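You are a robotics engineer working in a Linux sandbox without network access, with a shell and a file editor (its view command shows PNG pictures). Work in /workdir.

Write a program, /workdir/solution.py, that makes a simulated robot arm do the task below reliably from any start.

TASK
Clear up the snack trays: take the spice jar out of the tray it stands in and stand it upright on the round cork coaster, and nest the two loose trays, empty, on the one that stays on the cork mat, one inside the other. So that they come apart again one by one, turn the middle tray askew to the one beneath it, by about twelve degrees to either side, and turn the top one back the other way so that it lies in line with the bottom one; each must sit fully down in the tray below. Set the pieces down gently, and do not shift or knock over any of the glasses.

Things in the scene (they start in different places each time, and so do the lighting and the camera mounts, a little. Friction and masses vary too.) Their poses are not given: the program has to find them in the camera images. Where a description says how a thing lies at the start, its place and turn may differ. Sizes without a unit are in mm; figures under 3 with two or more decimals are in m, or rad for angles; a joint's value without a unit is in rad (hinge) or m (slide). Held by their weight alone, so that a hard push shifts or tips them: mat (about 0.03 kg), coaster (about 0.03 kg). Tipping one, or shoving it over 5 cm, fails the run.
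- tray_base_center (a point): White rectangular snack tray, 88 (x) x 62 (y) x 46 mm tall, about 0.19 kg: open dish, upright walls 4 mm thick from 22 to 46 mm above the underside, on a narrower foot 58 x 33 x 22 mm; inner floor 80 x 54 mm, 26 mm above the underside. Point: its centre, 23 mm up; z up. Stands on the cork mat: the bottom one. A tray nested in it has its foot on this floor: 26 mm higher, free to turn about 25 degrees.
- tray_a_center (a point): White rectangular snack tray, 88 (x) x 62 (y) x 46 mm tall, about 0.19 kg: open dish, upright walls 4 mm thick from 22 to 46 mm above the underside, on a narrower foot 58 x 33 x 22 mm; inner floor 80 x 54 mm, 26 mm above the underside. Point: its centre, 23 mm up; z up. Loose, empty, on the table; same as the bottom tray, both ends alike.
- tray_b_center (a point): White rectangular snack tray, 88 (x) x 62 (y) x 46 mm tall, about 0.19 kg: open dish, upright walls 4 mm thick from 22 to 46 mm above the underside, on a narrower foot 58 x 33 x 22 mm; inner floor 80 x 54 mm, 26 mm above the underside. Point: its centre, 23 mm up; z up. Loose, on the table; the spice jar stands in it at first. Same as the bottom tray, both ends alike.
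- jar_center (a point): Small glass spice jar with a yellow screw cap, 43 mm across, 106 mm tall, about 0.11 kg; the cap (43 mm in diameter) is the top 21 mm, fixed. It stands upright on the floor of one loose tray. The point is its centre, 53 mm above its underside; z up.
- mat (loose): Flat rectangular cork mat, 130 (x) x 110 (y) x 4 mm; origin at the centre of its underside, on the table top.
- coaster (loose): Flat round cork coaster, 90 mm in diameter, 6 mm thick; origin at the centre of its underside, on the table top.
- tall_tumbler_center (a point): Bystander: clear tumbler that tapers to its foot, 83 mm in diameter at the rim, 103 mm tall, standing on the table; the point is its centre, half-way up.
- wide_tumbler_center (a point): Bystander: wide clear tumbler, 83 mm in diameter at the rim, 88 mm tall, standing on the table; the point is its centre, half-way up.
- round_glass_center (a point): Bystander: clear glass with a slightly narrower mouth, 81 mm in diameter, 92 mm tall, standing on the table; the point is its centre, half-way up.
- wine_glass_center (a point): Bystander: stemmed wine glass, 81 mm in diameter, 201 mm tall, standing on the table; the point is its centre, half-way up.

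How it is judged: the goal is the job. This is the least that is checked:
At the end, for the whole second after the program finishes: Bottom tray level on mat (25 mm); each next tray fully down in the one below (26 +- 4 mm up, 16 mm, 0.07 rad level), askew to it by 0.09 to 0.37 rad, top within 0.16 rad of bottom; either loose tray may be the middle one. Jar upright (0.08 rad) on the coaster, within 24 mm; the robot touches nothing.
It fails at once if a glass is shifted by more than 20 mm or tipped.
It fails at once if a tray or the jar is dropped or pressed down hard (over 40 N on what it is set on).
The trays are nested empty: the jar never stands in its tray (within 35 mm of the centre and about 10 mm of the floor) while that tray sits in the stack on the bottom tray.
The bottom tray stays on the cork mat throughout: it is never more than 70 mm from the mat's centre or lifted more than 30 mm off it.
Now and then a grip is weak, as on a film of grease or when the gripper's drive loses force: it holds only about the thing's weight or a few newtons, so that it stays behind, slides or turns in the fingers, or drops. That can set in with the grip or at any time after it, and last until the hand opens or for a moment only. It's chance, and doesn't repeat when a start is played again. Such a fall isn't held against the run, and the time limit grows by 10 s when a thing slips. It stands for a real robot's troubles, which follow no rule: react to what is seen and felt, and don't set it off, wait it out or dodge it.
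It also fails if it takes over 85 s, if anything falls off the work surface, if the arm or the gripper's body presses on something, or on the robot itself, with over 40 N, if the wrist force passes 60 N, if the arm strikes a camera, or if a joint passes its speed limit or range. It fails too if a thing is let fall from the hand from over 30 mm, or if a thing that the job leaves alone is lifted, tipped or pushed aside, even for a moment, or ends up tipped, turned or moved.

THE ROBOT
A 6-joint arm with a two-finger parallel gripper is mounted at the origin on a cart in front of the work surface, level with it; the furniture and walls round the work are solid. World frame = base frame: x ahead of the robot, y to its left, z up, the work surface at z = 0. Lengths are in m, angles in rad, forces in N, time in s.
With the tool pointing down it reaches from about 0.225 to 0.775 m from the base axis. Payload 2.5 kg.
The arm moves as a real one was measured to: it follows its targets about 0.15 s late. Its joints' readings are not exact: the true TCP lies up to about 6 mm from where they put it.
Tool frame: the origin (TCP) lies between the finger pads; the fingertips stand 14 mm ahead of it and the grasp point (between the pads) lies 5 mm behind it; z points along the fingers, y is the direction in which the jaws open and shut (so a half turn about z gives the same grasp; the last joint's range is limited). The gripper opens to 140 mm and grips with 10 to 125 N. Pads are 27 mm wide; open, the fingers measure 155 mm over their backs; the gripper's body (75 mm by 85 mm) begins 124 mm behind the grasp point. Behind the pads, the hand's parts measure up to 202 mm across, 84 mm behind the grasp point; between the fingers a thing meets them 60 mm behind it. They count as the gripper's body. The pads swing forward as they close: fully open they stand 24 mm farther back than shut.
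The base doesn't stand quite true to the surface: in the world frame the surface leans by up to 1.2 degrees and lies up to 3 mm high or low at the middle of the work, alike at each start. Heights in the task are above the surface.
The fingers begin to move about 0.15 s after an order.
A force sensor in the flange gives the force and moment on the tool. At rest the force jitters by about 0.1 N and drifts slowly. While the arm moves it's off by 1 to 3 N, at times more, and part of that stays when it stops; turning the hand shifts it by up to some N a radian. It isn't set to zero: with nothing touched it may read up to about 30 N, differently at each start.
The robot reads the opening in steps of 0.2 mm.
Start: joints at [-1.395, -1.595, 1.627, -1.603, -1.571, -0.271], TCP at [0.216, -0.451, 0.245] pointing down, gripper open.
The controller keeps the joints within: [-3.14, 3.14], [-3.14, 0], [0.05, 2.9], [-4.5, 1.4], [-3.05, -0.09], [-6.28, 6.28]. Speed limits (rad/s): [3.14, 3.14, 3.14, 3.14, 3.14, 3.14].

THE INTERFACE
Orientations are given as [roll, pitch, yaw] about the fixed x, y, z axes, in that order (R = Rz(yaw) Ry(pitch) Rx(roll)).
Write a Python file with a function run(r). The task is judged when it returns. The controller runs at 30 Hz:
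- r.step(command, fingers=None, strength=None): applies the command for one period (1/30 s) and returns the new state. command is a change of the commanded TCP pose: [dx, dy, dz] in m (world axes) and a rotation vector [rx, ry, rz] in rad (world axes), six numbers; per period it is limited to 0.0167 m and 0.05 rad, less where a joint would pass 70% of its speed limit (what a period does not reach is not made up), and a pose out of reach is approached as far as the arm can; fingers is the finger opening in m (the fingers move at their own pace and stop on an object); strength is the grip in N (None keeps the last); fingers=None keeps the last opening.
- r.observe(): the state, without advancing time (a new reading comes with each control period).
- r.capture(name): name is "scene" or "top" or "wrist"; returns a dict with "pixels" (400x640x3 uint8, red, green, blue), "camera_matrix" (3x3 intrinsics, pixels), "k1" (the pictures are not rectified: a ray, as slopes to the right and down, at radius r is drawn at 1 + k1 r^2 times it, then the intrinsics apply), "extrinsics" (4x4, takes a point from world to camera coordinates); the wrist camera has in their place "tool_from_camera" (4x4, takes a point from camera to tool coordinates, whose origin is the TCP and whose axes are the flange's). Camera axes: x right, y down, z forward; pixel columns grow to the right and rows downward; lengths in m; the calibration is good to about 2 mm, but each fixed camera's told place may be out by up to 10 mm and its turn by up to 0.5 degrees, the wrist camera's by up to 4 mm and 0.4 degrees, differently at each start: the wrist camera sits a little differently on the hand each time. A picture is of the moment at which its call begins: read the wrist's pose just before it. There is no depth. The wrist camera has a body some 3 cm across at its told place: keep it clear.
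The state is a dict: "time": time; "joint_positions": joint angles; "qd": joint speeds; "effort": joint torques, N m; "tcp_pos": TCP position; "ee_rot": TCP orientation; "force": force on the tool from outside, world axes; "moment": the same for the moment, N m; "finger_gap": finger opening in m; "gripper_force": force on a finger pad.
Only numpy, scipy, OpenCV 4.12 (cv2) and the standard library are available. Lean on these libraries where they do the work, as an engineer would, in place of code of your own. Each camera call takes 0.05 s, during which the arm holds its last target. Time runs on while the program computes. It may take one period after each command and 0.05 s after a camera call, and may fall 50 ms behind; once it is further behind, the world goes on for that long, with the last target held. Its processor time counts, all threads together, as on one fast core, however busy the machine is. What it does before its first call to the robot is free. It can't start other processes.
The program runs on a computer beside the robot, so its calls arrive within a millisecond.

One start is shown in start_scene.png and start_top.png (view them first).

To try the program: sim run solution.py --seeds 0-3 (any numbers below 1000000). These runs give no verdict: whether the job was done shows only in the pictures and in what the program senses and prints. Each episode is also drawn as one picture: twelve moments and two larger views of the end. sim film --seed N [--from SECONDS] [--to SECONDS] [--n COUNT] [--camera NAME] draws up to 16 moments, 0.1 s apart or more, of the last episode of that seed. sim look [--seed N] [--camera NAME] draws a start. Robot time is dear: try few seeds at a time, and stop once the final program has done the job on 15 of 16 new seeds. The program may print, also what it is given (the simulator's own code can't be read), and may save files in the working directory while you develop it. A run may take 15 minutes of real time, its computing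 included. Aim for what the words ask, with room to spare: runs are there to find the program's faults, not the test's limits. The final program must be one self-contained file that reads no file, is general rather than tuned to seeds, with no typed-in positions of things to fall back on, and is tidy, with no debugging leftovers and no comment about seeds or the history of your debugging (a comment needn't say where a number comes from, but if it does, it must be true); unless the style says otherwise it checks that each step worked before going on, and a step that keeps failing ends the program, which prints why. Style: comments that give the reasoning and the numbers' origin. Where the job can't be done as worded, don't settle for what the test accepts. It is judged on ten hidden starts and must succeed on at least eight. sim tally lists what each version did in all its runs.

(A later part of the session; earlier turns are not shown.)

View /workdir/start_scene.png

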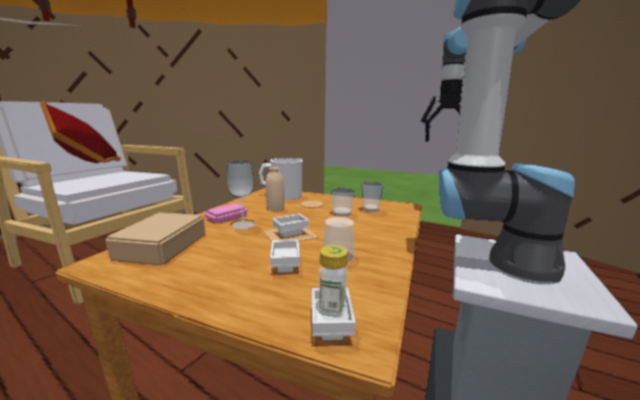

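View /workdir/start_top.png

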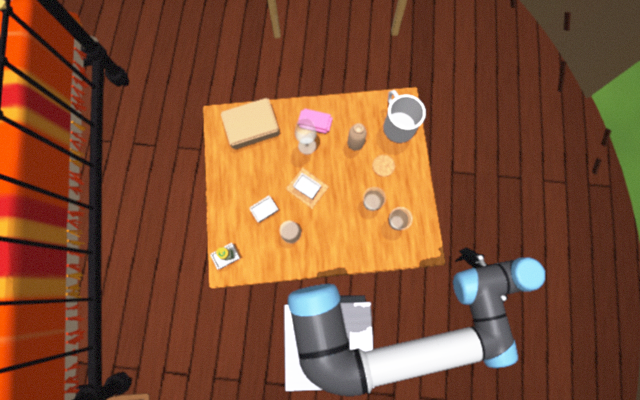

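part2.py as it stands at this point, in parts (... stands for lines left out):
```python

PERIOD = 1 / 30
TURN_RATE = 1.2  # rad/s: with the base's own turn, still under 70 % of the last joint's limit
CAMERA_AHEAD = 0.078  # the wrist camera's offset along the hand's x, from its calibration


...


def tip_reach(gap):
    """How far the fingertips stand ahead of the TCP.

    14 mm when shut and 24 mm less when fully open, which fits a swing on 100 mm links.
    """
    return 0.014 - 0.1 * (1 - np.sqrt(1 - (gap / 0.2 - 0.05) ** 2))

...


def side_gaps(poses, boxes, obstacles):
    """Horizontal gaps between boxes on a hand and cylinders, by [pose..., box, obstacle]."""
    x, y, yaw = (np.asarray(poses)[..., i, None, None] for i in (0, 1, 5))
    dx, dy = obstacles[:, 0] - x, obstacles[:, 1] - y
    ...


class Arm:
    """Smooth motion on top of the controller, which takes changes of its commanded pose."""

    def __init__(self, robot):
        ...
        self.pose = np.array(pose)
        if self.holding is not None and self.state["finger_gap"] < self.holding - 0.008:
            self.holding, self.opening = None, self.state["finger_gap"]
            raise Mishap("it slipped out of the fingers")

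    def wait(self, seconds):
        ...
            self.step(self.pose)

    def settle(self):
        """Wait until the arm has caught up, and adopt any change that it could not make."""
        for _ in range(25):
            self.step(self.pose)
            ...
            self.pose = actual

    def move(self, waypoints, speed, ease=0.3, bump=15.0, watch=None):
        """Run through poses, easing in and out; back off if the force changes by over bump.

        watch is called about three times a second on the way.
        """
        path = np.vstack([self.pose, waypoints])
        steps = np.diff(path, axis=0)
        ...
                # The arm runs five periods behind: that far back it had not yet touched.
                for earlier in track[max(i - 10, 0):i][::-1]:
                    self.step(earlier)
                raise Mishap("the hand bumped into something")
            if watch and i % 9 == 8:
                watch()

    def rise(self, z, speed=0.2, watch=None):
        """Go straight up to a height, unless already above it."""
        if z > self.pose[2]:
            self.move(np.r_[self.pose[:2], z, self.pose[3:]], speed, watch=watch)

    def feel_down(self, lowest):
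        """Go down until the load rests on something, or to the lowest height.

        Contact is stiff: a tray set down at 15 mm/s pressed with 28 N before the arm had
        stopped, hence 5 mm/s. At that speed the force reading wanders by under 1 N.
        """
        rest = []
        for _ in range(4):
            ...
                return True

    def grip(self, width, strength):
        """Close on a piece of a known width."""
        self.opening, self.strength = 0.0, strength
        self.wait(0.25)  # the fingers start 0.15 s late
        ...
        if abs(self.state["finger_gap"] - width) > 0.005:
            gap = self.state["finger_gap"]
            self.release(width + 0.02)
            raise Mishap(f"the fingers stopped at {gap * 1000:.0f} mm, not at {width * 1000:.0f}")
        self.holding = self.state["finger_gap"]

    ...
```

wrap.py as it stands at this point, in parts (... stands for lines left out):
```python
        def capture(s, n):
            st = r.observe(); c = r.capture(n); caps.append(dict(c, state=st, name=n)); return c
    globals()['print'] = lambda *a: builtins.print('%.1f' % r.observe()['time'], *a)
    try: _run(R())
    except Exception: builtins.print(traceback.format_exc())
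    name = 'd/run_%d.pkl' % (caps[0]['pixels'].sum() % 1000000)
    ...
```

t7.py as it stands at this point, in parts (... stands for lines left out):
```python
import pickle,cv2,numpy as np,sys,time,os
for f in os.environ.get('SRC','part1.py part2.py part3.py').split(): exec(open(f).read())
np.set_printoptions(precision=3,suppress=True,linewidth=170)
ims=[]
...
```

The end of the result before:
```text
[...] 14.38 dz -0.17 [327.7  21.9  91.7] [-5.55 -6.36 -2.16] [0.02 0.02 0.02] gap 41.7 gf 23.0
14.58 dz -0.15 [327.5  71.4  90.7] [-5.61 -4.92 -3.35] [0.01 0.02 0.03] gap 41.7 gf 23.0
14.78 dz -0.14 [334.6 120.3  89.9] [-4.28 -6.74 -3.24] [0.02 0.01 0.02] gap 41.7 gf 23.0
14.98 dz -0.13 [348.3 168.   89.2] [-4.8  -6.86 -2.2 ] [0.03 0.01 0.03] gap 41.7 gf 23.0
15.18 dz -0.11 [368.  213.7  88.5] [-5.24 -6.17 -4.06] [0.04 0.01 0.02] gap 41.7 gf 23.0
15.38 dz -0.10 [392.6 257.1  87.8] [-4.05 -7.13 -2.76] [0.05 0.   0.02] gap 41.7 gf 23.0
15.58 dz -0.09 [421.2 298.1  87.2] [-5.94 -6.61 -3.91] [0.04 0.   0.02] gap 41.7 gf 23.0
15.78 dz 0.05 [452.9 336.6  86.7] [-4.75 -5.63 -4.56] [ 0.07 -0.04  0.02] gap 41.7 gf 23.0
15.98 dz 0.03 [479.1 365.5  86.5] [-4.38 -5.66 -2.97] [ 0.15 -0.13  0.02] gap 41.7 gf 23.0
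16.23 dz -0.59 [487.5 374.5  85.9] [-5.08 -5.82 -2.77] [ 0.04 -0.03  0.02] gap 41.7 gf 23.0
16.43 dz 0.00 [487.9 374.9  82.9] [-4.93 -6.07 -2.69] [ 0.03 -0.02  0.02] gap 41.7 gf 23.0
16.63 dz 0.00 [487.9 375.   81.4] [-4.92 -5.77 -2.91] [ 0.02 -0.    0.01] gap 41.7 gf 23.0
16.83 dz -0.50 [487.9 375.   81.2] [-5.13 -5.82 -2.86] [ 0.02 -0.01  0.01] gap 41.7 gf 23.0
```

```bash
cd /workdir; cat > solution.py <<'E'
"""Put the spice jar on the coaster and nest the two loose snack trays on the third.

The wrist camera does all the seeing. A survey from six places finds the pieces and the
bystanders, and each piece is measured again from close by before it is gripped. The stack
is measured in the same picture as the tray in the hand, so that the errors of the camera's
mount and of the joint readings are common to both and cancel. A load is watched on its way
and set down by feel; each move is checked in a new picture, and made again if it failed.

Lengths are in m, angles in rad, forces in N. A pose is [x, y, z, roll, pitch, yaw]. The
pose of a tray or the jar is that of the centre of its top; the pose of the hand is that of
the TCP, with roll and pitch counted from pointing straight down.
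"""
import cv2
import numpy as np
from scipy import ndimage, optimize
from scipy.spatial.transform import Rotation

cv2.setNumThreads(1)  # the time of all threads is added up, so more of them gain nothing

# Sizes from the task's description.
TRAY_HALF = np.array([0.044, 0.031])
TRAY_HEIGHT, TRAY_FLOOR, WALL_HEIGHT, WALL_THICKNESS = 0.046, 0.026, 0.024, 0.004
JAR_RADIUS, JAR_HEIGHT = 0.0215, 0.106
COASTER_RADIUS, COASTER_HEIGHT = 0.045, 0.006
MAT_RADIUS, MAT_HEIGHT = 0.085, 0.004  # to its corners
GLASS_RADIUS, GLASS_HEIGHT = 0.0415, 0.103  # the largest of the three low glasses
MOST_LEAN = np.radians(1.2)
SKEW = np.radians(12)
# Rim radius and height of the low glasses; the round one's mouth was measured in pictures.
GLASS_RIMS = [(0.0415, 0.103), (0.0415, 0.088), (0.034, 0.092)]
# Any other bystander is taken to be somewhat higher than the wine glass (0.201).
TALL = 0.23


class Failure(Exception):
    """The job cannot go on; the text says why."""


class Mishap(Exception):
    """A move went wrong in a way that another try may mend."""


class Lost(Mishap):
    """A mishap after which the piece has to be looked for."""


# ------------------------------------------------------------------------------ geometry

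LEVEL = np.array([1, 1, 1, 0, 0, 1])  # as a factor, takes the lean out of a pose
# Turns the tool frame (z along the fingers) into the hand frame (z up, x to the camera).
FLIP = np.diag([1.0, -1.0, -1.0, 1.0])


def level(x, y, z, yaw=0.0):
    return np.array([x, y, z, 0.0, 0.0, yaw])


def up(height):
    return level(0, 0, height)


def matrix(pose):
    """The 4x4 transform of a pose."""
    out = np.eye(4)
    out[:3, :3] = Rotation.from_euler("xyz", pose[3:]).as_matrix()
    out[:3, 3] = pose[:3]
    return out


def pose_of(transform):
    return np.r_[transform[:3, 3], Rotation.from_matrix(transform[:3, :3]).as_euler("xyz")]


def shifted(pose, x, y, z):
    """A pose moved along its own axes."""
    return np.r_[(matrix(pose) @ [x, y, z, 1])[:3], pose[3:]]


def wrap(angle, period=2 * np.pi):
    return (angle + period / 2) % period - period / 2


def apart(a, b):
    """Horizontal distance between two points or poses."""
    return np.hypot(a[0] - b[0], a[1] - b[1])


def lean(pose):
    return np.hypot(pose[3], pose[4])


def measured_pose(state):
    return pose_of(matrix(np.r_[state["tcp_pos"], state["ee_rot"]]) @ FLIP)


class Grid:
    """A raster on the xy plane of a pose: rows run along its x, columns along its y."""

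    def __init__(self, pose, half_x, half_y, cell):
        self.cell = cell
        rows, cols = round(half_x / cell), round(half_y / cell)
        self.shape = (2 * rows + 1, 2 * cols + 1)
        self.x, self.y = np.mgrid[-rows:rows + 1, -cols:cols + 1] * cell
        self.to_world = matrix(pose) @ [[0, cell, -rows * cell], [cell, 0, -cols * cell],
                                        [0, 0, 0], [0, 0, 1]]

    def index(self, x, y):
        """Fractional (row, column) of world points."""
        inverse = np.linalg.inv(self.to_world[:2, :2])
        dx, dy = x - self.to_world[0, 2], y - self.to_world[1, 2]
        return inverse[1, 0] * dx + inverse[1, 1] * dy, inverse[0, 0] * dx + inverse[0, 1] * dy

    def distance_to(self, point):
        row, col = self.index(point[0], point[1])
        rows, cols = np.ogrid[:self.shape[0], :self.shape[1]]
        return np.hypot(rows - row, cols - col) * self.cell

    def peak(self, score):
        """The world point at which a score is highest, and that score."""
        row, col = np.unravel_index(np.argmax(score), score.shape)
        return (self.to_world @ [col, row, 1])[:3], score[row, col]


WORK_MIDDLE = (0.53, 0.0)


def work_area(z, slope=(0, 0)):
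    """A grid over what the arm can reach in front of it, and a little more."""
    return Grid([*WORK_MIDDLE, z, slope[1], -slope[0], 0], 0.36, 0.54, 0.003)


def disc_shape(radius, cell):
    """Signed distance (negative inside) to a circle, on a raster round it."""
    g = Grid(np.zeros(6), radius + 0.012, radius + 0.012, cell)
    return np.hypot(g.x, g.y) - radius


def tray_shape(yaw, cell):
    """Signed distance to the outline of a tray turned by yaw."""
    g = Grid(np.zeros(6), 0.075, 0.075, cell)
    c, s = np.cos(yaw), np.sin(yaw)
    return np.maximum(abs(c * g.x + s * g.y) - TRAY_HALF[0], abs(c * g.y - s * g.x) - TRAY_HALF[1])


def band(shape, low, high):
    """A kernel that averages over the band between two distances from an outline."""
    inside = ((shape >= low) & (shape < high)).astype(np.float32)
    return inside / inside.sum()


def correlate(image, kernel):
    padded = np.pad(image.astype(np.float32), len(kernel) // 2, mode="edge")
    return cv2.matchTemplate(padded, kernel, cv2.TM_CCORR)


# -------------------------------------------------------------------------------- vision

class View:
    """One wrist picture, rectified and reduced to cues that hardly change with the light.

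    The levels quoted for the cues were read from pictures under several lightings.
    """

    def __init__(self, shot, state):
        self.hand = measured_pose(state)
        camera = matrix(self.hand) @ FLIP @ np.asarray(shot["tool_from_camera"])
        intrinsics = np.asarray(shot["camera_matrix"])
        self.eye = camera[:3, 3]
        self.projection = intrinsics @ np.linalg.inv(camera)[:3]
        picture = cv2.undistort(shot["pixels"], intrinsics, np.array([shot["k1"], 0, 0, 0]))
        red, green, blue = cv2.split(cv2.GaussianBlur(picture.astype(np.float32), (0, 0), 0.7) + 1)
        ratio = blue / red
        # From 0 for red to 1 for yellow: the table is near 0.45, the floor under 0.3.
        hue = (green - blue) / (np.maximum(red - blue, 0) + 10)
        wood = (ratio < 0.55) & (hue > 0.3) & (hue < 0.62) & (red > 70)
        if wood.sum() < 2000:
            raise Failure("the wrist camera does not see the table")
        self.wood = wood.astype(np.float32)
        # Blue over red, above the wood's: shadows to 0.06, cork and glass about 0.1 or
        # more, trays over 0.4.
        self.pale = ratio - np.median(ratio[wood][::9])
        self.thing = np.clip((self.pale - 0.04) / 0.08, 0, 1)
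        gradient = cv2.magnitude(cv2.Sobel(ratio, -1, 1, 0), cv2.Sobel(ratio, -1, 0, 1)) / 8
        self.outline = np.clip(gradient / 0.03, 0, 1)
        # Nil on wood in light and shade alike, and in proportion to brightness on a tray.
        self.bright = self.pale * red / 255
        # Excess of green: wood, cork and trays stay under about 0.12, the cap's top is over 0.2.
        excess = (2 * green - red - blue) / red
        self.yellow = np.clip((excess - 0.1) / 0.13, 0, 1)
        # The jar hides part of its tray, so its cap and green label count as "may be a tray".
        jar = cv2.dilate((excess > 0.14).astype(np.float32), np.ones((3, 3)))
        self.white = np.maximum(np.clip((np.minimum(green, blue) / red - 0.68) / 0.12, 0, 1), jar)
        # The black gripper fills part of the lower half. Even under glare it has only about
        # a third of the lit wood's brightness, whereas wood in shadow has half.
        lit = np.maximum(red, green) > 0.36 * np.percentile(red[wood][::9], 80)
        lit[:len(lit) // 2] = True
        self.seen = cv2.erode((lit & (red > 1.5)).astype(np.float32), np.ones((3, 3)))

    def project(self, points):
        p = points @ self.projection[:, :3].T + self.projection[:, 3]
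        return p[..., :2] / p[..., 2:]

    def on_plane(self, cue, grid):
        return cv2.warpPerspective(getattr(self, cue), self.projection @ grid.to_world,
                                   grid.shape[::-1], flags=cv2.WARP_INVERSE_MAP | cv2.INTER_LINEAR)

    def sample(self, cue, points):
        pixels = self.project(points).astype(np.float32)
        return cv2.remap(getattr(self, cue), pixels, None, cv2.INTER_LINEAR)


def mean_slice(views, cue, grid):
    """A cue averaged over views on a plane: only what lies in that plane stays sharp."""
    seen = np.array([v.on_plane("seen", grid) for v in views])
    values = np.array([v.on_plane(cue, grid) for v in views])
    return (seen * values).sum(0) / np.maximum(seen.sum(0), 0.5)


def hull_slice(views, cue, grid):
    """The least of a cue over views: a place is empty if any one view sees through it."""
    return np.min([np.where(v.on_plane("seen", grid) > 0.99, v.on_plane(cue, grid), 1)
                   for v in views], axis=0)


def circle_score(views, grid, radius):
    """For each cell, how well the views agree on a round edge about it, from 0 to 1."""
    shape = disc_shape(radius, grid.cell)
    step = band(shape, -0.004, 0) - band(shape, 0.001, 0.005)
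    line = band(shape, -0.002, 0.002) - band(shape, 0.004, 0.008)
    return (correlate(mean_slice(views, "thing", grid), step)
            + correlate(mean_slice(views, "outline", grid), line)) / 2


def find_coaster(views, grid, allowed=True):
    """The pose of the coaster whose top lies in the plane of a grid, or None."""
    point, score = grid.peak(circle_score(views, grid, COASTER_RADIUS) * allowed)
    # In trials the coaster scored 0.58 or more, anything else 0.41 at most.
    return level(*point) if score > 0.42 else None


def find_cap(views, grid):
    """The pose of the standing jar whose yellow top lies in the plane of a grid, or None."""
    shape = disc_shape(JAR_RADIUS, grid.cell)
    step = band(shape, -0.008, 0) - band(shape, 0, 0.008)
    point, contrast = grid.peak(correlate(mean_slice(views, "yellow", grid), step))
    return level(*point) if contrast > 0.3 else None


def rim_samples(count=16):
    """Points on a rim's outer and inner edge, the directions off the rim, and which are outer."""
    points, normals, outer = [], [], []
    for axis in (0, 1):
        reach = TRAY_HALF[1 - axis] - 0.007  # short of the corners
        for side in (-1, 1):
            for inset, outward in ((0, 1), (WALL_THICKNESS, -1)):
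                p, n = np.zeros((2, count, 3))
                p[:, axis] = side * (TRAY_HALF[axis] - inset)
                p[:, 1 - axis] = np.linspace(-reach, reach, count)
                n[:, axis] = side * outward
                points.append(p)
                normals.append(n)
                outer += [inset == 0] * count
    return np.vstack(points), np.vstack(normals), np.array(outer)


RIM_POINTS, RIM_NORMALS, RIM_OUTER = rim_samples()


def rim_edges(view, pose, reach):
    """Where the picture gets darker on leaving the rim, within reach of the rim at a pose.

    The rim faces the light, so it is brighter than the inner walls and the surroundings.
    Returns the model points, the pixels found for them and the edges' normals.
    """
    t = matrix(pose)
    # Where the camera sees a wall from outside, the clear edge is the wall's lower one.
    eye = np.linalg.solve(t, np.r_[view.eye, 1])[:3]
    facing = RIM_OUTER & (((eye - RIM_POINTS) * RIM_NORMALS).sum(1) > 0)
    model = RIM_POINTS - np.outer(facing, [0, 0, WALL_HEIGHT])
    points, normals = model @ t[:3, :3].T + t[:3, 3], RIM_NORMALS @ t[:3, :3].T
    pitch = 0.00025
    offsets = np.arange(-reach, reach + pitch / 2, pitch)
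    lines = points[:, None] + offsets[:, None] * normals[:, None]
    profile = view.sample("bright", lines)
    # The share of brightness lost per mm; over 3 % counts as an edge.
    fall = (-ndimage.gaussian_filter1d(profile, 2, order=1, mode="nearest") * 0.001 / pitch
            / np.maximum(profile.max(1, keepdims=True), 0.15))
    peaks = (fall > 0.03) & (fall == ndimage.maximum_filter1d(fall, 7, mode="nearest"))
    peaks[:, :2] = peaks[:, -2:] = False
    # Of two edges within reach, favour the nearer.
    best = (peaks * np.sqrt(abs(fall)) * np.exp(-2 * (offsets / reach) ** 2)).argmax(1)
    good = peaks.any(1) & (view.sample("seen", lines).min(1) > 0.99)
    along = view.project(points + 0.001 * np.cross(t[:3, 2], normals)) - view.project(points)
    across = along[:, ::-1] * [1, -1] / np.linalg.norm(along, axis=1, keepdims=True)
    return model[good], view.project(lines[np.arange(len(best)), best])[good], across[good]


def fit_rim(views, start, lean_spread=0.005, reaches=(0.006, 0.004, 0.0025)):
    """Refine a tray's pose on its rim's edges. Returns it and the share of edges that agree.

    lean_spread is how far the tray may plausibly lean from the starting pose.
    """
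    spread = [0.02, 0.02, 0.01, lean_spread, lean_spread, 0.3]

    def misses(pose, edges):
        t = matrix(pose)
        return np.concatenate([((v.project(model @ t[:3, :3].T + t[:3, 3]) - found) * across).sum(1)
                               for v, (model, found, across) in zip(views, edges)])

    def residuals(pose, edges):
        # Misses in pixels, weighed down where large; weak priors hold what is not seen.
        e = misses(pose, edges)
        return np.r_[e / (1 + (e / 0.7) ** 2) ** 0.35, (pose - start) / spread]

    pose = start
    for reach in reaches:
        edges = [rim_edges(v, pose, reach) for v in views]
        if sum(len(e[0]) for e in edges) < 20:
            return start, 0.0
        pose = optimize.least_squares(residuals, pose, args=(edges,), method="lm", max_nfev=60,
                                      xtol=1e-4, x_scale=[0.001] * 3 + [0.02] * 3).x
    return pose, (abs(misses(pose, edges)) < 0.8).sum() / len(RIM_POINTS) / len(views)


def match_rim(view, guess, shift, turn):
    """The pose within shift and turn of a guess, in its plane, that looks most like a rim."""
    grid = Grid(guess, 0.06 + shift, 0.06 + shift, 0.001)
    brightness = np.log(np.maximum(view.on_plane("bright", grid), 0) + 0.2)
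    near = np.hypot(grid.x, grid.y) <= shift
    found = []
    for yaw in np.arange(-turn, turn + 0.01, 0.035):
        shape = tray_shape(yaw, grid.cell)
        # The rim is a ridge: brighter than the strips on both sides of it.
        ridge = (2 * band(shape, -WALL_THICKNESS, 0) - band(shape, 0, 0.003)
                 - band(shape, -WALL_THICKNESS - 0.003, -WALL_THICKNESS))
        point, score = grid.peak(np.where(near, correlate(brightness, ridge), -np.inf))
        found.append((score, np.r_[point, (pose_of(matrix(guess) @ matrix(level(0, 0, 0, yaw))))[3:]]))
    pose = max(found, key=lambda f: f[0])[1]
    pose[5] = guess[5] + wrap(pose[5] - guess[5])
    return pose


def measure_tray(view, guess, shift=0.018, turn=0.14):
    """A tray's pose from one close view, searched round a guess; None if it is not there."""
    pose, agree = fit_rim([view], match_rim(view, guess, shift, turn), lean_spread=0.1)
    # One view gives the lean only to about 0.05, and that noise spills into the position.
    if lean(pose) < 0.11:
        pose, agree = fit_rim([view], pose * LEVEL, reaches=(0.003,))
        pose = pose * LEVEL
    return pose if agree > 0.35 else None


def find_trays(views, allowed, count):
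    """The poses of up to count trays that stand on the table, best match first."""
    grid = work_area(TRAY_HEIGHT)
    white = hull_slice(views, "white", grid)
    yaws = np.arange(0, np.pi, np.pi / 30)
    shapes = [tray_shape(yaw, grid.cell) for yaw in yaws]
    scores = np.array([correlate(white, band(s, -0.012, 0) - band(s, 0.002, 0.012)) for s in shapes])
    trays = []
    for _ in range(count):
        best = scores.max(0) * allowed
        point, score = grid.peak(best)
        if score < 0.5:
            break
        yaw = yaws[scores.reshape(len(yaws), -1)[:, best.argmax()].argmax()]
        trays.append(fit_rim(views, level(*point, yaw))[0] * LEVEL)
        allowed = allowed & (grid.distance_to(point) > 0.06)
    return trays


class Scene:
    """What stands where on the table. The pieces' poses are kept up to date in place."""

    def __init__(self, views):
        self.grid = grid = work_area(0.005)
        self.table = self.find_table(views)
        trays = find_trays(views, self.table > 0.01, 3)
        if len(trays) < 3:
            raise Failure("the survey did not find three trays")

        # The bottom tray is the one with cork, not bare wood, all round it.
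        footprints = hull_slice(views, "pale", grid)

        def cork_round(tray):
            ring = band(tray_shape(tray[5], grid.cell), 0.006, 0.018)
            row, col = np.round(grid.index(tray[0], tray[1])).astype(int)
            return correlate(np.clip(footprints, 0, 0.1), ring)[row, col]

        trays.sort(key=cork_round)
        self.stack, self.loose = [trays.pop()], trays

        # The table leans: a plane through the trays' feet, level where they leave it open.
        feet = np.array([t[:3] for t in self.loose + self.stack]) - [0, 0, TRAY_HEIGHT]
        feet[-1, 2] -= MAT_HEIGHT
        self.centre = feet.mean(0)
        xy, z = (feet - self.centre)[:, :2], (feet - self.centre)[:, 2]
        self.slope = np.linalg.solve(xy.T @ xy + 0.1 ** 2 * np.eye(2), xy.T @ z)
        self.slope /= max(1, np.hypot(*self.slope) / MOST_LEAN)

        self.jar = find_cap(views, self.plane(TRAY_FLOOR + JAR_HEIGHT))
        if self.jar is None or min(apart(self.jar, t) for t in self.loose) > TRAY_HALF[0]:
            raise Failure("the survey did not find the jar in a loose tray")

        # Where other things' centres can be: not on the mat, and not in a tray.
        free = (self.table > 0.01) & (grid.distance_to(self.stack[0]) > 0.08)
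        for tray in self.loose:
            free &= grid.distance_to(tray) > 0.06
        self.coaster = find_coaster(views, self.plane(COASTER_HEIGHT), free)
        if self.coaster is None:
            raise Failure("the survey did not find the coaster")
        free &= grid.distance_to(self.coaster) > 0.06

        self.bystanders = []  # upright cylinders: x, y, radius, height of the top
        rims = np.max([circle_score(views, self.plane(height), radius)
                       for radius, height in GLASS_RIMS], axis=0)
        for _ in GLASS_RIMS:
            point, score = grid.peak(rims * free)
            # In trials the low glasses scored 0.35 or more, other things 0.23 at most.
            # A doubtful one counts as tall, which errs on the safe side.
            top = GLASS_HEIGHT + self.ground(point) if score > 0.3 else TALL
            self.bystanders.append([point[0], point[1], GLASS_RADIUS, top])
            free &= grid.distance_to(point) > (0.06 if score > 0.3 else GLASS_RADIUS)

        # Cover every other footprint with discs, 10 mm wider for what overhangs its foot.
        inscribed = ndimage.distance_transform_edt((footprints > 0.1) & (self.table > 0)) * grid.cell
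        while True:
            point, radius = grid.peak(inscribed * free)
            if radius < 0.018:  # half the wine glass's foot: smaller patches are shadows
                break
            self.bystanders.append([point[0], point[1], radius + 0.01, TALL])
            free &= grid.distance_to(point) > radius

    def find_table(self, views):
        """For each cell of the grid, how far inside the table's edge it lies."""
        wood = (mean_slice(views, "wood", self.grid) > 0.5).astype(np.uint8)
        wood = cv2.morphologyEx(wood, cv2.MORPH_OPEN, np.ones((5, 5)))
        outlines = cv2.findContours(wood, cv2.RETR_EXTERNAL, cv2.CHAIN_APPROX_SIMPLE)[0]
        top = np.zeros_like(wood)
        cv2.fillConvexPoly(top, cv2.convexHull(max(outlines, key=cv2.contourArea)), 1)
        return ndimage.distance_transform_edt(top) * self.grid.cell

    def inside_edge(self, x, y):
        """How far points (arrays of x and y) lie inside the table's edge."""
        return ndimage.map_coordinates(self.table, self.grid.index(x, y), order=1)

    def ground(self, point):
        """Height of the table under a point (or under arrays of x and y)."""
        return (self.centre[2] + self.slope[0] * (point[0] - self.centre[0])
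                + self.slope[1] * (point[1] - self.centre[1]))

    def plane(self, height):
        """The work area's grid at a height above the table."""
        return work_area(self.ground(WORK_MIDDLE) + height, self.slope)

    def obstacles(self, *left_out):
        """All that stands on the table, as cylinders, but for some pieces."""
        cylinders = list(self.bystanders)
        if not any(self.jar is piece for piece in left_out):
            cylinders.append([self.jar[0], self.jar[1], JAR_RADIUS, self.jar[2]])
        for tray in self.loose + self.stack:
            if not any(tray is piece for piece in left_out):
                # Two discs that overlap cover a tray with 9 mm to spare at its sides.
                for x in (-0.019, 0.019):
                    end = shifted(tray, x, 0, 0)
                    cylinders.append([end[0], end[1], 0.04, tray[2] + 0.045 * lean(tray)])
        return np.array(cylinders)


# -------------------------------------------------------------------------------- motion

PERIOD = 1 / 30
TURN_RATE = 1.1  # rad/s: with the base's own turn, under 70 % of the last joint's limit
CAMERA_AHEAD = 0.078  # the wrist camera's offset along the hand's x, from its calibration


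def tip_reach(gap):
    """How far the fingertips stand ahead of the TCP.

    14 mm when shut and 24 mm less when fully open, which fits a swing on 100 mm links.
    """
    return 0.014 - 0.1 * (1 - np.sqrt(1 - (gap / 0.2 - 0.05) ** 2))


def hand_boxes(gap):
    """Boxes round fingers, knuckles, body and camera.

    Each is: centre x, half length in x, half width in y, underside above the TCP.
    """
    tip = -tip_reach(gap)
    # The knuckles stand 31 mm out from the pads (202 mm across at an opening of 140).
    return [[0, 0.014, gap / 2 + 0.018, tip], [0, 0.02, max(gap / 2 + 0.032, 0.066), tip + 0.03],
            [0, 0.045, 0.066, 0.11], [CAMERA_AHEAD, 0.03, 0.03, 0.18]]


def side_gaps(poses, boxes, obstacles):
    """Horizontal gaps between boxes on a hand and cylinders, by [pose..., box, obstacle]."""
    x, y, yaw = (poses[..., i, None, None] for i in (0, 1, 5))
    dx, dy = obstacles[:, 0] - x, obstacles[:, 1] - y
    centre, half_x, half_y = (np.array(boxes)[:, i, None] for i in range(3))
    along = abs(np.cos(yaw) * dx + np.sin(yaw) * dy - centre) - half_x
    across = abs(np.cos(yaw) * dy - np.sin(yaw) * dx) - half_y
    return np.hypot(np.maximum(along, 0), np.maximum(across, 0)) - obstacles[:, 2]


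def safe_height(poses, boxes, obstacles, margin=0.022):
    """The lowest TCP height that clears by 22 mm all that comes within a margin sideways.

    The survey differs from close views by up to 9 mm; the rest is for the arm's lag.
    """
    over = obstacles[:, 3] + 0.022 - np.array(boxes)[:, 3, None]
    return np.where(side_gaps(poses, boxes, obstacles) < margin, over, 0).max((-2, -1))


def clearance(poses, boxes, obstacles):
    """The least sideways gap between the hand and all that reaches up to it."""
    beside = obstacles[:, 3] > poses[..., 2, None, None] + np.array(boxes)[:, 3, None]
    return np.where(beside, side_gaps(poses, boxes, obstacles), np.inf).min((-2, -1))


class Arm:
    """Smooth motion on top of the controller, which takes changes of its commanded pose."""

    def __init__(self, robot):
        self.robot = robot
        self.state = robot.observe()
        self.pose = measured_pose(self.state)  # as commanded; the yaw is never wrapped
        self.opening = self.state["finger_gap"]
        self.strength = None
        self.holding = None  # the gap at which the fingers stopped on a piece

    def step(self, pose):
        turn = Rotation.from_euler("xyz", pose[3:]) * Rotation.from_euler("xyz", self.pose[3:]).inv()
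        self.state = self.robot.step(np.r_[pose[:3] - self.pose[:3], turn.as_rotvec()],
                                     fingers=self.opening, strength=self.strength)
        self.pose = np.array(pose)
        if self.holding is not None and self.state["finger_gap"] < self.holding - 0.008:
            # Keep the fingers as they are: opened inside a fallen tray they would lift it.
            self.holding, self.opening = None, self.state["finger_gap"]
            raise Lost("it slipped out of the fingers")

    def wait(self, seconds):
        for _ in range(round(seconds / PERIOD)):
            self.step(self.pose)

    def settle(self):
        """Wait until the arm has caught up, and adopt any change that it could not make."""
        for _ in range(25):
            self.step(self.pose)
            if np.abs(self.state["qd"]).max() < 0.015:
                break
        miss = measured_pose(self.state) - self.pose
        miss[5] = wrap(miss[5])
        if abs(miss[:3]).max() > 0.002 or abs(miss[3:]).max() > 0.01:
            self.pose = self.pose + miss

    def move(self, waypoints, speed, ease=0.3, bump=15.0, watch=None):
        """Run through poses, easing in and out; back off if the force changes by over bump.

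        watch is called about three times a second on the way.
        """
        path = np.vstack([self.pose, waypoints])
        steps = np.diff(path, axis=0)
        durations = np.maximum(np.linalg.norm(steps[:, :3], axis=1) / speed,
                               np.linalg.norm(steps[:, 3:], axis=1) / TURN_RATE)
        times = np.r_[0, np.cumsum(durations + 1e-6)]
        # A moving average over constant-speed motion gives the ramps at its ends.
        width = round(ease / PERIOD)
        clock = np.arange(2 - width, times[-1] / PERIOD + width) * PERIOD
        track = np.column_stack([np.convolve(np.interp(clock, times, column), np.ones(width) / width, "valid")
                                 for column in path.T])
        rest = np.array(self.state["force"])
        for i, pose in enumerate(track):
            self.step(pose)
            if np.linalg.norm(self.state["force"] - rest) > bump:
                # The arm runs five periods behind: start back from before where it touched.
                for earlier in track[max(i - 14, 0):max(i - 3, 1)][::-2]:
                    self.step(earlier)
                self.settle()
                raise Mishap("the hand bumped into something")
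            if watch and i % 9 == 8:
                watch()

    def rise(self, z, speed=0.15, watch=None):
        """Go straight up to a height, unless already above it."""
        if z > self.pose[2]:
            self.move(self.pose + up(z - self.pose[2]), speed, watch=watch)

    def feel_down(self, slow_from, lowest):
        """Go down until the load rests on something, or to the lowest height.

        Contact is stiff: a tray set down at 15 mm/s pressed with 28 N before the arm had
        stopped, at 5 mm/s with about 10 N. At that speed the force wanders by under 1 N.
        """
        forces = []
        for _ in range(5):
            self.step(self.pose)
            forces.append(self.state["force"][2])
        while self.pose[2] > lowest:
            speed = min(0.005 + 1.3 * max(self.pose[2] - slow_from, 0), 0.03)
            self.step(self.pose - up(speed * PERIOD))
            # The level to compare with trails behind, so that drift does not count.
            if self.state["force"][2] - np.median(forces[-30:]) > 1.5 + 100 * speed:
                # Take back the lead that the command has over the arm.
                self.step(self.pose + up(self.state["tcp_pos"][2] - self.pose[2]))
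                return
            forces.append(self.state["force"][2])

    def grip(self, width, strength):
        """Close on a piece of a known width."""
        opening, self.opening, self.strength = self.opening, 0.0, strength
        self.wait(0.25)  # the fingers start 0.15 s late
        for _ in range(20):
            before = self.state["finger_gap"]
            self.wait(0.1)
            if abs(before - self.state["finger_gap"]) < 0.0003:
                break
        gap = self.state["finger_gap"]
        if abs(gap - width) > 0.005:
            self.release(opening)
            raise Lost(f"the fingers stopped at {gap * 1000:.0f} mm, not at {width * 1000:.0f}")
        self.holding = gap

    def release(self, opening):
        self.opening, self.holding = opening, None
        for _ in range(40):
            self.step(self.pose)
            if abs(self.state["finger_gap"] - opening) < 0.002:
                return
        raise Failure("the fingers did not open")

    def look(self):
        self.state = self.robot.observe()
        return View(self.robot.capture("wrist"), self.state)


# ---------------------------------------------------------------------------------- task

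# Hand positions for the survey: a zigzag over the reach in front of the robot, so that each
# thing is seen from several sides, high enough to pass 0.15 m over the wine glass.
SURVEY = [(0.36, -0.30), (0.54, -0.18), (0.38, -0.02), (0.54, 0.12), (0.38, 0.26), (0.52, 0.38)]
SURVEY_HEIGHT = 0.38
HOVER = 0.14  # TCP height that keeps the empty fingertips over 20 mm above the low glasses
SPARE = 0.02  # extra opening round a piece: 10 mm a side, against the camera's error of 4
STRENGTH = 45.0  # over twenty times a tray's weight, and the pieces are rigid
TRIES = 4


class Load:
    """A piece in the hand. held is its pose in the hand's frame, kept up to date by sight."""

    def __init__(self, piece, half_x, width, height, depth, yaw=0.0):
        self.piece, self.half_x, self.width, self.height = piece, half_x, width, height
        self.opening = width + SPARE
        self.held = level(0, 0, depth - tip_reach(width), yaw)
        self.gripped = self.held.copy()

    def boxes(self):
        underside = self.held[2] - self.height - self.half_x * lean(self.held)
        return hand_boxes(self.width) + [[self.held[0], self.half_x, self.width / 2, underside]]

    def hand_for(self, pose):
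        """The hand's pose that puts the piece at a pose."""
        return pose_of(matrix(pose) @ np.linalg.inv(matrix(self.held)))

    def slid(self):
        """How far the piece has moved in the fingers, a turn counted at the piece's end."""
        return abs(self.gripped[2] - self.held[2]) + 0.5 * self.half_x * lean(self.held)


class JarLoad(Load):
    def __init__(self, piece):
        # Fingertips 50 mm down: the pads lie on both cap and glass, the cap short of the palm.
        super().__init__(piece, JAR_RADIUS, 2 * JAR_RADIUS, JAR_HEIGHT, 0.05)
        self.axis = None  # the hand's x at which the cap was first seen

    def sight(self, view):
        """Update held from a picture; False if the piece is not to be seen in the hand."""
        hand = matrix(view.hand)
        cap = find_cap([view], Grid(pose_of(hand @ matrix(self.held)), 0.05, 0.035, 0.0007))
        if cap is None:
            return False
        cap, eye = (np.linalg.solve(hand, np.r_[p[:3], 1])[:3] for p in (cap, view.eye))
        if self.axis is None:
            self.axis = cap[0]
        # Where the line of sight to the cap meets the axis along which the jar can slide.
        self.held[2] = eye[2] + (cap[2] - eye[2]) * (self.axis - eye[0]) / (cap[0] - eye[0])
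        return True


class TrayLoad(Load):
    """A tray gripped across (quarter 0 or 2) or along its length (quarter 1 or 3)."""

    def __init__(self, piece, quarter):
        # A nested tray's rim is 26 mm above the one below: fingertips 19 mm down clear that by 7.
        super().__init__(piece, TRAY_HALF[quarter % 2], 2 * TRAY_HALF[1 - quarter % 2],
                         TRAY_HEIGHT, 0.019, -quarter * np.pi / 2)

    def sight(self, view):
        """Update held from a picture; False if the piece is not to be seen in the hand."""
        hand = matrix(view.hand)
        # Measuring in the hand's own frame keeps "level" meaning square in the fingers.
        tray = measure_tray(view.relative_to(hand), self.held, shift=0.012, turn=0)
        if tray is not None:
            self.held = tray
        return tray is not None


class Job:
    def __init__(self, robot):
        self.arm = Arm(robot)
        self.load = None
        self.scene = Scene(self.survey([level(x, y, SURVEY_HEIGHT, -np.pi / 2) for x, y in SURVEY]))

    # ---- getting about

    def survey(self, poses):
        views = []
        for pose in poses:
            self.arm.move(pose, 0.4, ease=0.25)
            self.arm.wait(0.23)
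            views.append(self.arm.look())
        return views

    def nearest(self, pose):
        """The same pose by the least turn that keeps the last joint well within its range."""
        yaw = self.arm.pose[5] + wrap(pose[5] - self.arm.pose[5])
        return np.r_[pose[:5], wrap(yaw) if abs(yaw) > 4.5 else yaw]

    def travel(self, goal, boxes, obstacles, least, speed, watch=None):
        """Go to a pose, round things rather than over them, the TCP least above the table."""
        start, goal = self.arm.pose, self.nearest(goal)
        u = np.linspace(0, 1, 40)[:, None]
        sideways = np.array([start[1] - goal[1], goal[0] - start[0], 0, 0, 0, 0])
        # Candidates: cubic curves, bowed to either side in their first and second half.
        bows = np.linspace(-0.8, 0.8, 11) if apart(start, goal) > 0.12 else [0.0]
        paths = np.array([start + u * (goal - start) + 3 * u * (1 - u) * (a * (1 - u) + b * u) * sideways
                          for a in bows for b in bows])
        x, y = paths[..., 0], paths[..., 1]
        base = self.scene.ground((x, y)) + least
        floor = np.maximum(safe_height(paths, boxes, obstacles), base)
        run = np.c_[np.zeros(len(paths)), np.cumsum(np.hypot(np.diff(x), np.diff(y)), axis=1)]
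        # Ramp up so as to be at full height 15 mm early, as the arm rounds off corners.
        away = np.maximum(abs(run[:, :, None] - run[:, None, :]) - 0.015, 0)
        paths[..., 2] = (floor[:, None, :] - 1.5 * away).max(2)
        # Short, low, well over the table, and well within the arm's reach (0.225 to 0.775).
        reach = np.hypot(x, y)
        cost = (run[:, -1] + 8 * (paths[..., 2] - base).mean(1)
                + 20 * np.maximum(0.07 - self.scene.inside_edge(x, y), 0).mean(1)
                + 100 * (np.maximum(0.3 - reach, 0) + np.maximum(reach - 0.74, 0)).mean(1))
        path, run = paths[cost.argmin()], run[cost.argmin()]
        # Leave the start's height and meet the goal's on a slope.
        path[:, 2] = np.maximum.reduce([path[:, 2], start[2] - run, goal[2] - (run[-1] - run)])
        # Close to something, go up and come down straight, with a halt at the corner.
        if path[0, 2] > start[2] + 0.01:
            self.arm.rise(path[0, 2], watch=watch)
        if path[-1, 2] > goal[2] + 0.02:
            self.arm.move(path, speed, watch=watch)
            self.arm.move(goal, 0.15, watch=watch)
        else:
            self.arm.move(np.vstack([path, goal]), speed, watch=watch)

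    def cost(self, pose, opening, obstacles):
        """How poor a hand pose is: lack of room counts most, then the turn needed to get there."""
        room = clearance(pose, hand_boxes(opening), obstacles)
        turn = abs(self.nearest(pose)[5] - self.arm.pose[5])
        return 60 * max(0.03 - room, 0) + 400 * max(0.012 - room, 0) + 0.15 * turn

    def roomiest(self, load, point, obstacles):
        """The best of the hand poses that have a piece at a point, turned any way."""
        poses = [load.hand_for(level(*point[:3], yaw)) for yaw in np.arange(24) * np.pi / 12]
        return min(poses, key=lambda pose: self.cost(pose, load.opening, obstacles))

    # ---- the steps of a move

    def hover(self, load, grasp):
        """Take the open hand above a grasp and look down."""
        boxes, obstacles = hand_boxes(load.opening), self.scene.obstacles()
        pose = grasp * LEVEL
        pose[2] = max(load.piece[2] + 0.04, self.scene.ground(pose) + HOVER,
                      safe_height(pose, boxes, obstacles, margin=0.008))
        self.arm.opening = load.opening
        self.travel(pose, boxes, obstacles, HOVER, 0.35)
        self.arm.settle()
        return self.arm.look()

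    def pick_up(self, load, grasp):
        """Come down on a piece from above it, grip it, and see that it comes along."""
        arm, grasp = self.arm, self.nearest(grasp)
        clear = shifted(grasp, 0, 0, load.held[2] + 0.035)  # fingertips 20 mm above the piece
        arm.move(clear + up(max(arm.pose[2] - clear[2] - 0.005, 0)), 0.1, ease=0.2)
        # Slow where the fingertips pass the piece's top, which they might meet.
        arm.move([clear, shifted(clear, 0, 0, -0.01)], 0.13, ease=0.2, bump=8.0)
        arm.move(grasp, 0.05, ease=0.15, bump=6.0)
        arm.wait(0.13)
        arm.grip(load.width, STRENGTH)
        self.load = load
        load.sight(arm.look())
        load.gripped = load.held.copy()
        arm.rise(grasp[2] + 0.012, 0.05)
        arm.wait(0.2)
        came = load.sight(arm.look()) and load.slid() < 0.005
        if not came or arm.state["gripper_force"] < 0.6 * STRENGTH:
            arm.feel_down(grasp[2] + 0.006, grasp[2])
            self.let_go()
            raise Mishap("the grip is weak" if came else "it did not come up with the hand")

    def watch(self):
        """Check that the load is still as it was gripped; a second picture settles a doubt."""
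        for _ in range(2):
            if self.load.sight(self.arm.look()) and self.load.slid() < 0.008:
                return
        raise Mishap("it is sliding in the fingers")

    def carry(self, goal, watch=None):
        """Take the load to a hand pose, its underside 25 mm or more above the table."""
        boxes = self.load.boxes()
        self.travel(goal, boxes, self.scene.obstacles(self.load.piece), 0.025 - boxes[-1][3], 0.2, watch)
        self.arm.settle()

    def set_down(self, pose, doubt):
        """Lower the load by feel to rest at a hand pose, known to within doubt in height."""
        self.arm.move(self.nearest(pose + up(self.arm.pose[2] - pose[2])), 0.05, ease=0.15)
        self.arm.feel_down(pose[2] + doubt, pose[2] - doubt)
        if self.arm.pose[2] > pose[2] + doubt + 0.007:
            self.arm.rise(self.arm.pose[2] + 0.01, 0.05)
            raise Mishap("it came to rest too high")
        self.let_go()

    def let_go(self):
        arm, load = self.arm, self.load
        arm.release(load.opening)
        load.piece[:] = pose_of(matrix(arm.pose) @ matrix(load.held)) * LEVEL
        self.load = None
        arm.rise(load.piece[2] + 0.04)
        arm.settle()

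    # ---- the jar

    def move_jar(self):
        scene = self.scene
        load, obstacles = JarLoad(scene.jar), scene.obstacles(scene.jar)
        grasp = self.roomiest(load, scene.jar, obstacles)
        jar = find_cap([self.hover(load, grasp)], Grid(scene.jar, 0.05, 0.05, 0.001))
        if jar is None:
            raise Lost("it is not where it was")
        scene.jar[:] = jar
        self.pick_up(load, load.hand_for(level(*jar[:3], grasp[5])))

        place = self.roomiest(load, scene.coaster + up(JAR_HEIGHT), obstacles)
        self.carry(place + up(0.022), self.watch)
        self.watch()
        # The table's height here comes from the survey; it has been up to 7 mm out.
        self.set_down(load.hand_for(scene.coaster + level(0, 0, JAR_HEIGHT, place[5])), 0.009)

        view = self.arm.look()
        jar = find_cap([view], Grid(scene.jar, 0.05, 0.05, 0.001))
        coaster = find_coaster([view], Grid(scene.coaster, 0.08, 0.08, 0.002))
        if jar is None:
            raise Lost("it is not standing where it was put")
        if coaster is None:
            raise Failure("the coaster is not to be seen under the jar")
        scene.jar[:], scene.coaster[:] = jar, coaster
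        if apart(jar, coaster) > 0.015:
            raise Mishap("it does not stand in the middle of the coaster")
        print(f"The jar stands {apart(jar, coaster) * 1000:.0f} mm from the coaster's centre.")

    # ---- the trays

    def seat(self, turn):
        """The pose of the next tray in the stack, turned against the bottom one."""
        below = self.scene.stack[-1]
        return level(below[0], below[1], below[2] + TRAY_FLOOR, self.scene.stack[0][5] + turn)

    def viewpoint(self, load, place, obstacles):
        """Cost and pose of a stop short of a placing pose, with the stack in clear view.

        95 mm back puts the stack under the camera and just beyond the held tray's edge.
        """
        options = []
        for side in (0, -0.05, 0.05):
            pose = shifted(place, -0.095, side, 0.044)
            pose[2] = max(pose[2], safe_height(pose, load.boxes(), obstacles))
            off_table = max(0.06 - self.scene.inside_edge(pose[:1], pose[1:2])[0], 0)
            out_of_reach = max(np.hypot(*pose[:2]) - 0.75, 0.28 - np.hypot(*pose[:2]), 0)
            cost = 10 * (pose[2] - place[2]) + 2 * abs(side) + 20 * off_table + 100 * out_of_reach
            options.append((cost, pose))
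        return min(options, key=lambda option: option[0])

    def plan_nesting(self, load):
        """Cost, turn against the bottom tray and viewpoint of the best way to nest a load."""
        stack = self.scene.stack
        obstacles, beside = self.scene.obstacles(load.piece), self.scene.obstacles(load.piece, *stack)
        options = []
        for skew in (SKEW, -SKEW) if len(stack) == 1 else (0.0,):
            for turn in (skew, skew + np.pi):  # both ends are alike
                place = load.hand_for(self.seat(turn))
                cost, viewpoint = self.viewpoint(load, place, obstacles)
                options.append((cost + self.cost(place, load.opening, beside), turn, viewpoint))
        return min(options, key=lambda option: option[0])

    def move_tray(self, tray):
        scene = self.scene
        obstacles = scene.obstacles(tray)

        def total_cost(load):
            return self.cost(load.hand_for(tray), load.opening, obstacles) + self.plan_nesting(load)[0]

        load = min((TrayLoad(tray, quarter) for quarter in range(4)), key=total_cost)
        seen = measure_tray(self.hover(load, load.hand_for(tray)), tray)
        if seen is None:
            raise Lost("it is not where it was")
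        tray[:] = seen
        self.pick_up(load, load.hand_for(tray))

        _, turn, viewpoint = self.plan_nesting(load)
        self.carry(viewpoint, self.watch)
        view = self.arm.look()
        below = measure_tray(view, scene.stack[-1])
        if below is None or not load.sight(view):
            raise Mishap("it and the stack are not both to be seen")
        scene.stack[-1][:] = below * LEVEL
        seat = self.seat(turn)
        place, held = load.hand_for(seat), load.held.copy()
        self.carry(place + up(0.04), self.watch)
        # White on white the held tray is measured less well: heed only a clear change.
        self.watch()
        if abs(load.held[2] - held[2]) > 0.004 or abs(lean(load.held) - lean(held)) > 0.1:
            self.watch()
            place = load.hand_for(seat) if abs(load.held[2] - held[2]) > 0.004 or lean(load.held) else place
        # In trials the tray met its seat from 2 mm below to 5 mm above the expected height.
        self.set_down(place + up(0.001), 0.006)

        # A foot left on the rim would stand 20 mm high, or lean by 0.3 or more.
        seen = measure_tray(self.arm.look(), seat)
        if (seen is None or abs(seen[2] - seat[2]) > 0.008 or lean(seen) > 0.16
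                or abs(wrap(seen[5] - seat[5])) > 0.06 or apart(seen, seat) > 0.01):
            raise Lost("it does not sit as it should")
        tray[:] = seen * LEVEL
        print(f"A tray sits {(tray[2] - below[2]) * 1000:.0f} mm above the one below and "
              f"{apart(tray, below) * 1000:.0f} mm off its centre, turned "
              f"{np.degrees(wrap(tray[5] - scene.stack[0][5], np.pi)):.1f} degrees from the bottom one.")
        scene.loose = [t for t in scene.loose if t is not tray]
        scene.stack.append(tray)

    # ---- when something goes wrong

    def park(self):
        """Stand the load on the nearest bare part of the table, to grip it afresh."""
        arm, load, scene = self.arm, self.load, self.scene
        arm.settle()
        load.sight(arm.look())
        here = arm.pose * LEVEL
        offsets = np.mgrid[-0.3:0.301:0.015, -0.3:0.301:0.015].reshape(2, -1).T
        spots = np.tile(here, (len(offsets), 1))
        spots[:, :2] += offsets
        boxes = hand_boxes(load.opening) + load.boxes()[-1:]
        spots[:, 2] = scene.ground(spots.T) - boxes[-1][3]
        cork = [[*scene.coaster[:2], COASTER_RADIUS, 0.03], [*scene.stack[0][:2], MAT_RADIUS, 0.03]]
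        room = clearance(spots, boxes, np.vstack([scene.obstacles(load.piece), cork]))
        reach = np.hypot(spots[:, 0], spots[:, 1])
        fit = (room > 0.015) & (scene.inside_edge(*spots.T[:2]) > 0.05) & (reach > 0.28) & (reach < 0.74)
        if not fit.any():
            raise Failure("there is no room to put a piece down")
        spot = spots[fit][np.hypot(*offsets[fit].T).argmin()]
        if apart(spot, here) > 0.005:
            self.carry(spot + up(0.025))
        elif arm.pose[2] > spot[2] + 0.04:
            arm.move(spot + up(0.03), 0.1, bump=6.0)
        # The piece may have slid farther, and if it is not to be seen, by an unknown amount.
        seen = load.sight(arm.look())
        spot[2] = scene.ground(spot) - load.boxes()[-1][3]
        arm.feel_down(spot[2] + (0.009 if seen else 0.025), spot[2] - 0.009)
        self.let_go()

    def look_round(self):
        """Three views from above the tall things, of the place under the hand."""
        here = self.arm.pose * LEVEL
        self.arm.rise(TALL + 0.05, 0.25)
        self.arm.opening = 0.14  # out of the camera's way
        poses = [shifted(here, x, y, TALL + 0.06 - here[2]) for x, y in ((-0.1, -0.08), (0, 0), (-0.1, 0.08))]
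        for pose in poses:
            reach = np.hypot(*pose[:2])
            pose[:2] *= np.clip(reach, 0.3, 0.7) / reach
        return self.survey(poses)

    def find_jar_again(self, views):
        """The jar may stand on the table, on the coaster or in a tray."""
        scene = self.scene
        rough = find_cap(views, scene.plane(JAR_HEIGHT + TRAY_FLOOR / 2))
        if rough is None:
            raise Failure("the jar is not to be seen standing upright")
        floors = [t[2] - TRAY_HEIGHT + TRAY_FLOOR for t in scene.loose + scene.stack if apart(t, rough) < 0.03]
        floors += [scene.coaster[2]] if apart(scene.coaster, rough) < COASTER_RADIUS else []
        rough[2] = max(floors + [scene.ground(rough)]) + JAR_HEIGHT
        jar = find_cap(views, Grid(rough, 0.05, 0.05, 0.002))
        scene.jar[:] = rough if jar is None else jar

    def find_tray_again(self, views, tray):
        """A tray may stand on the table, or lie in the stack, fully down or cocked on the rim."""
        scene = self.scene
        others = [t for t in scene.loose + scene.stack if t is not tray]
        allowed = np.all([scene.table > 0] + [scene.grid.distance_to(t) > 0.045 for t in others], axis=0)
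        starts = find_trays(views, allowed, 1)
        if not starts or fit_rim(views, starts[0])[1] < 0.5:
            starts.append(self.seat(wrap(tray[5] - scene.stack[0][5], np.pi)))
        fits = []
        for start in starts:
            for roll, pitch in ((0, 0), (0.45, 0), (-0.45, 0), (0, 0.33), (0, -0.33)):
                guess = start + [0, 0, 0.01 * bool(roll or pitch), roll, pitch, 0]
                pose, agree = fit_rim(views, match_rim(views[1], guess, 0.03, 0.35), lean_spread=0.2)
                if all(np.linalg.norm(pose[:3] - other[:3]) > 0.018 for other in others):
                    fits.append((agree, pose))
        agree, pose = max(fits, key=lambda fit: fit[0], default=(0, None))
        if agree < 0.35 or lean(pose) > 0.7:
            raise Failure("a tray is not to be seen with its open side up")
        tray[:] = pose

    def persist(self, name, move, find_again):
        """Make a move; after a mishap, free the hand, find the piece if need be, and start over."""
        for _ in range(TRIES):
            try:
                return move()
            except Mishap as why:
                print(f"{name}: {why}.")
                lost = isinstance(why, Lost)
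            if self.arm.holding is not None:
                try:
                    self.park()
                except Lost as why:
                    print(f"{name}: {why}.")
                    lost = True
            if lost:
                if self.load is not None:
                    self.load.piece[5] = self.arm.pose[5] + self.load.held[5]
                self.load = None
                find_again(self.look_round())
        raise Failure(f"{name.lower()} was not in its place after {TRIES} tries")

    def run(self):
        # The jar goes first, as its tray may only be nested empty.
        self.persist("The jar", self.move_jar, self.find_jar_again)
        while self.scene.loose:
            tray = min(self.scene.loose, key=lambda t: apart(t, self.arm.pose))
            self.persist("A tray", lambda: self.move_tray(tray),
                         lambda views: self.find_tray_again(views, tray))


def run(r):
    try:
        Job(r).run()
        print("Done.")
    except (Failure, Mishap) as why:
        print(f"Stopped: {why}.")
E
python3 - <<'E'
s=open('/workdir/solution.py').read()
s=s.replace('''    def project(self, points):''','''    def from_hand(self):
        """The same view with the hand's frame in place of the world's."""
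        view, hand = copy.copy(self), matrix(self.hand)
        view.projection = self.projection @ hand
        view.eye = np.linalg.solve(hand, np.r_[self.eye, 1])[:3]
        return view

    def project(self, points):''').replace("import cv2\n","import copy\n\nimport cv2\n")
s=s.replace('''        hand = matrix(view.hand)
        # Measuring in the hand's own frame keeps "level" meaning square in the fingers.
        tray = measure_tray(view.relative_to(hand), self.held, shift=0.012, turn=0)''','''        tray = measure_tray(view.from_hand(), self.held, shift=0.012, turn=0)''')
s=s.replace('''        hand = matrix(view.hand)
        cap = find_cap([view], Grid(pose_of(hand @ matrix(self.held)), 0.05, 0.035, 0.0007))
        if cap is None:
            return False
        cap, eye = (np.linalg.solve(hand, np.r_[p[:3], 1])[:3] for p in (cap, view.eye))
''','''        view = view.from_hand()
        cap, eye = find_cap([view], Grid(self.held, 0.05, 0.035, 0.0007)), view.eye
        if cap is None:
            return False
''')
s=s.replace('''        self.watch()
        if abs(load.held[2] - held[2]) > 0.004 or abs(lean(load.held) - lean(held)) > 0.1:
            self.watch()
            place = load.hand_for(seat) if abs(load.held[2] - held[2]) > 0.004 or lean(load.held) else place
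''','''        self.watch()
        if held[2] - load.held[2] > 0.006:
            place = load.hand_for(seat)
''')
open('/workdir/solution.py','w').write(s)
E
python3 - <<'E'
s=open('/workdir/wrap.py').read()
s=s.replace("    try: _run(R())","""    _fd=Arm.feel_down
    def fd(self,a,b):
        _fd(self,a,b); print('  feel: stop %.1f mm rel. to middle'%((self.pose[2]-(a+b)/2)*1e3))
    Arm.feel_down=fd
    _pu=Job.pick_up
    def pu(self,load,g):
        print('  room %.3f w %.3f'%(clearance(g,hand_boxes(load.opening),self.scene.obstacles(load.piece)),load.width)); _pu(self,load,g)
    Job.pick_up=pu
    if 'inject' in globals(): inject(r)
    try: _run(R())""")
open('/workdir/wrap.py','w').write(s)
E
sed -i 's/part1.py part2.py part3.py/solution.py/' go.sh t7.py; python3 t7.py 1 14 15 16 17 20 21 22 23 24 25 26 27 >/dev/null && ./go.sh 24,27,16,17
```

```text
Traceback (most recent call last):
  File "/workdir/t7.py", line 8, in <module>
    g=work_area(0.09,0.0017)
  File "<string>", line 131, in work_area
TypeError: 'float' object is not subscriptable
```

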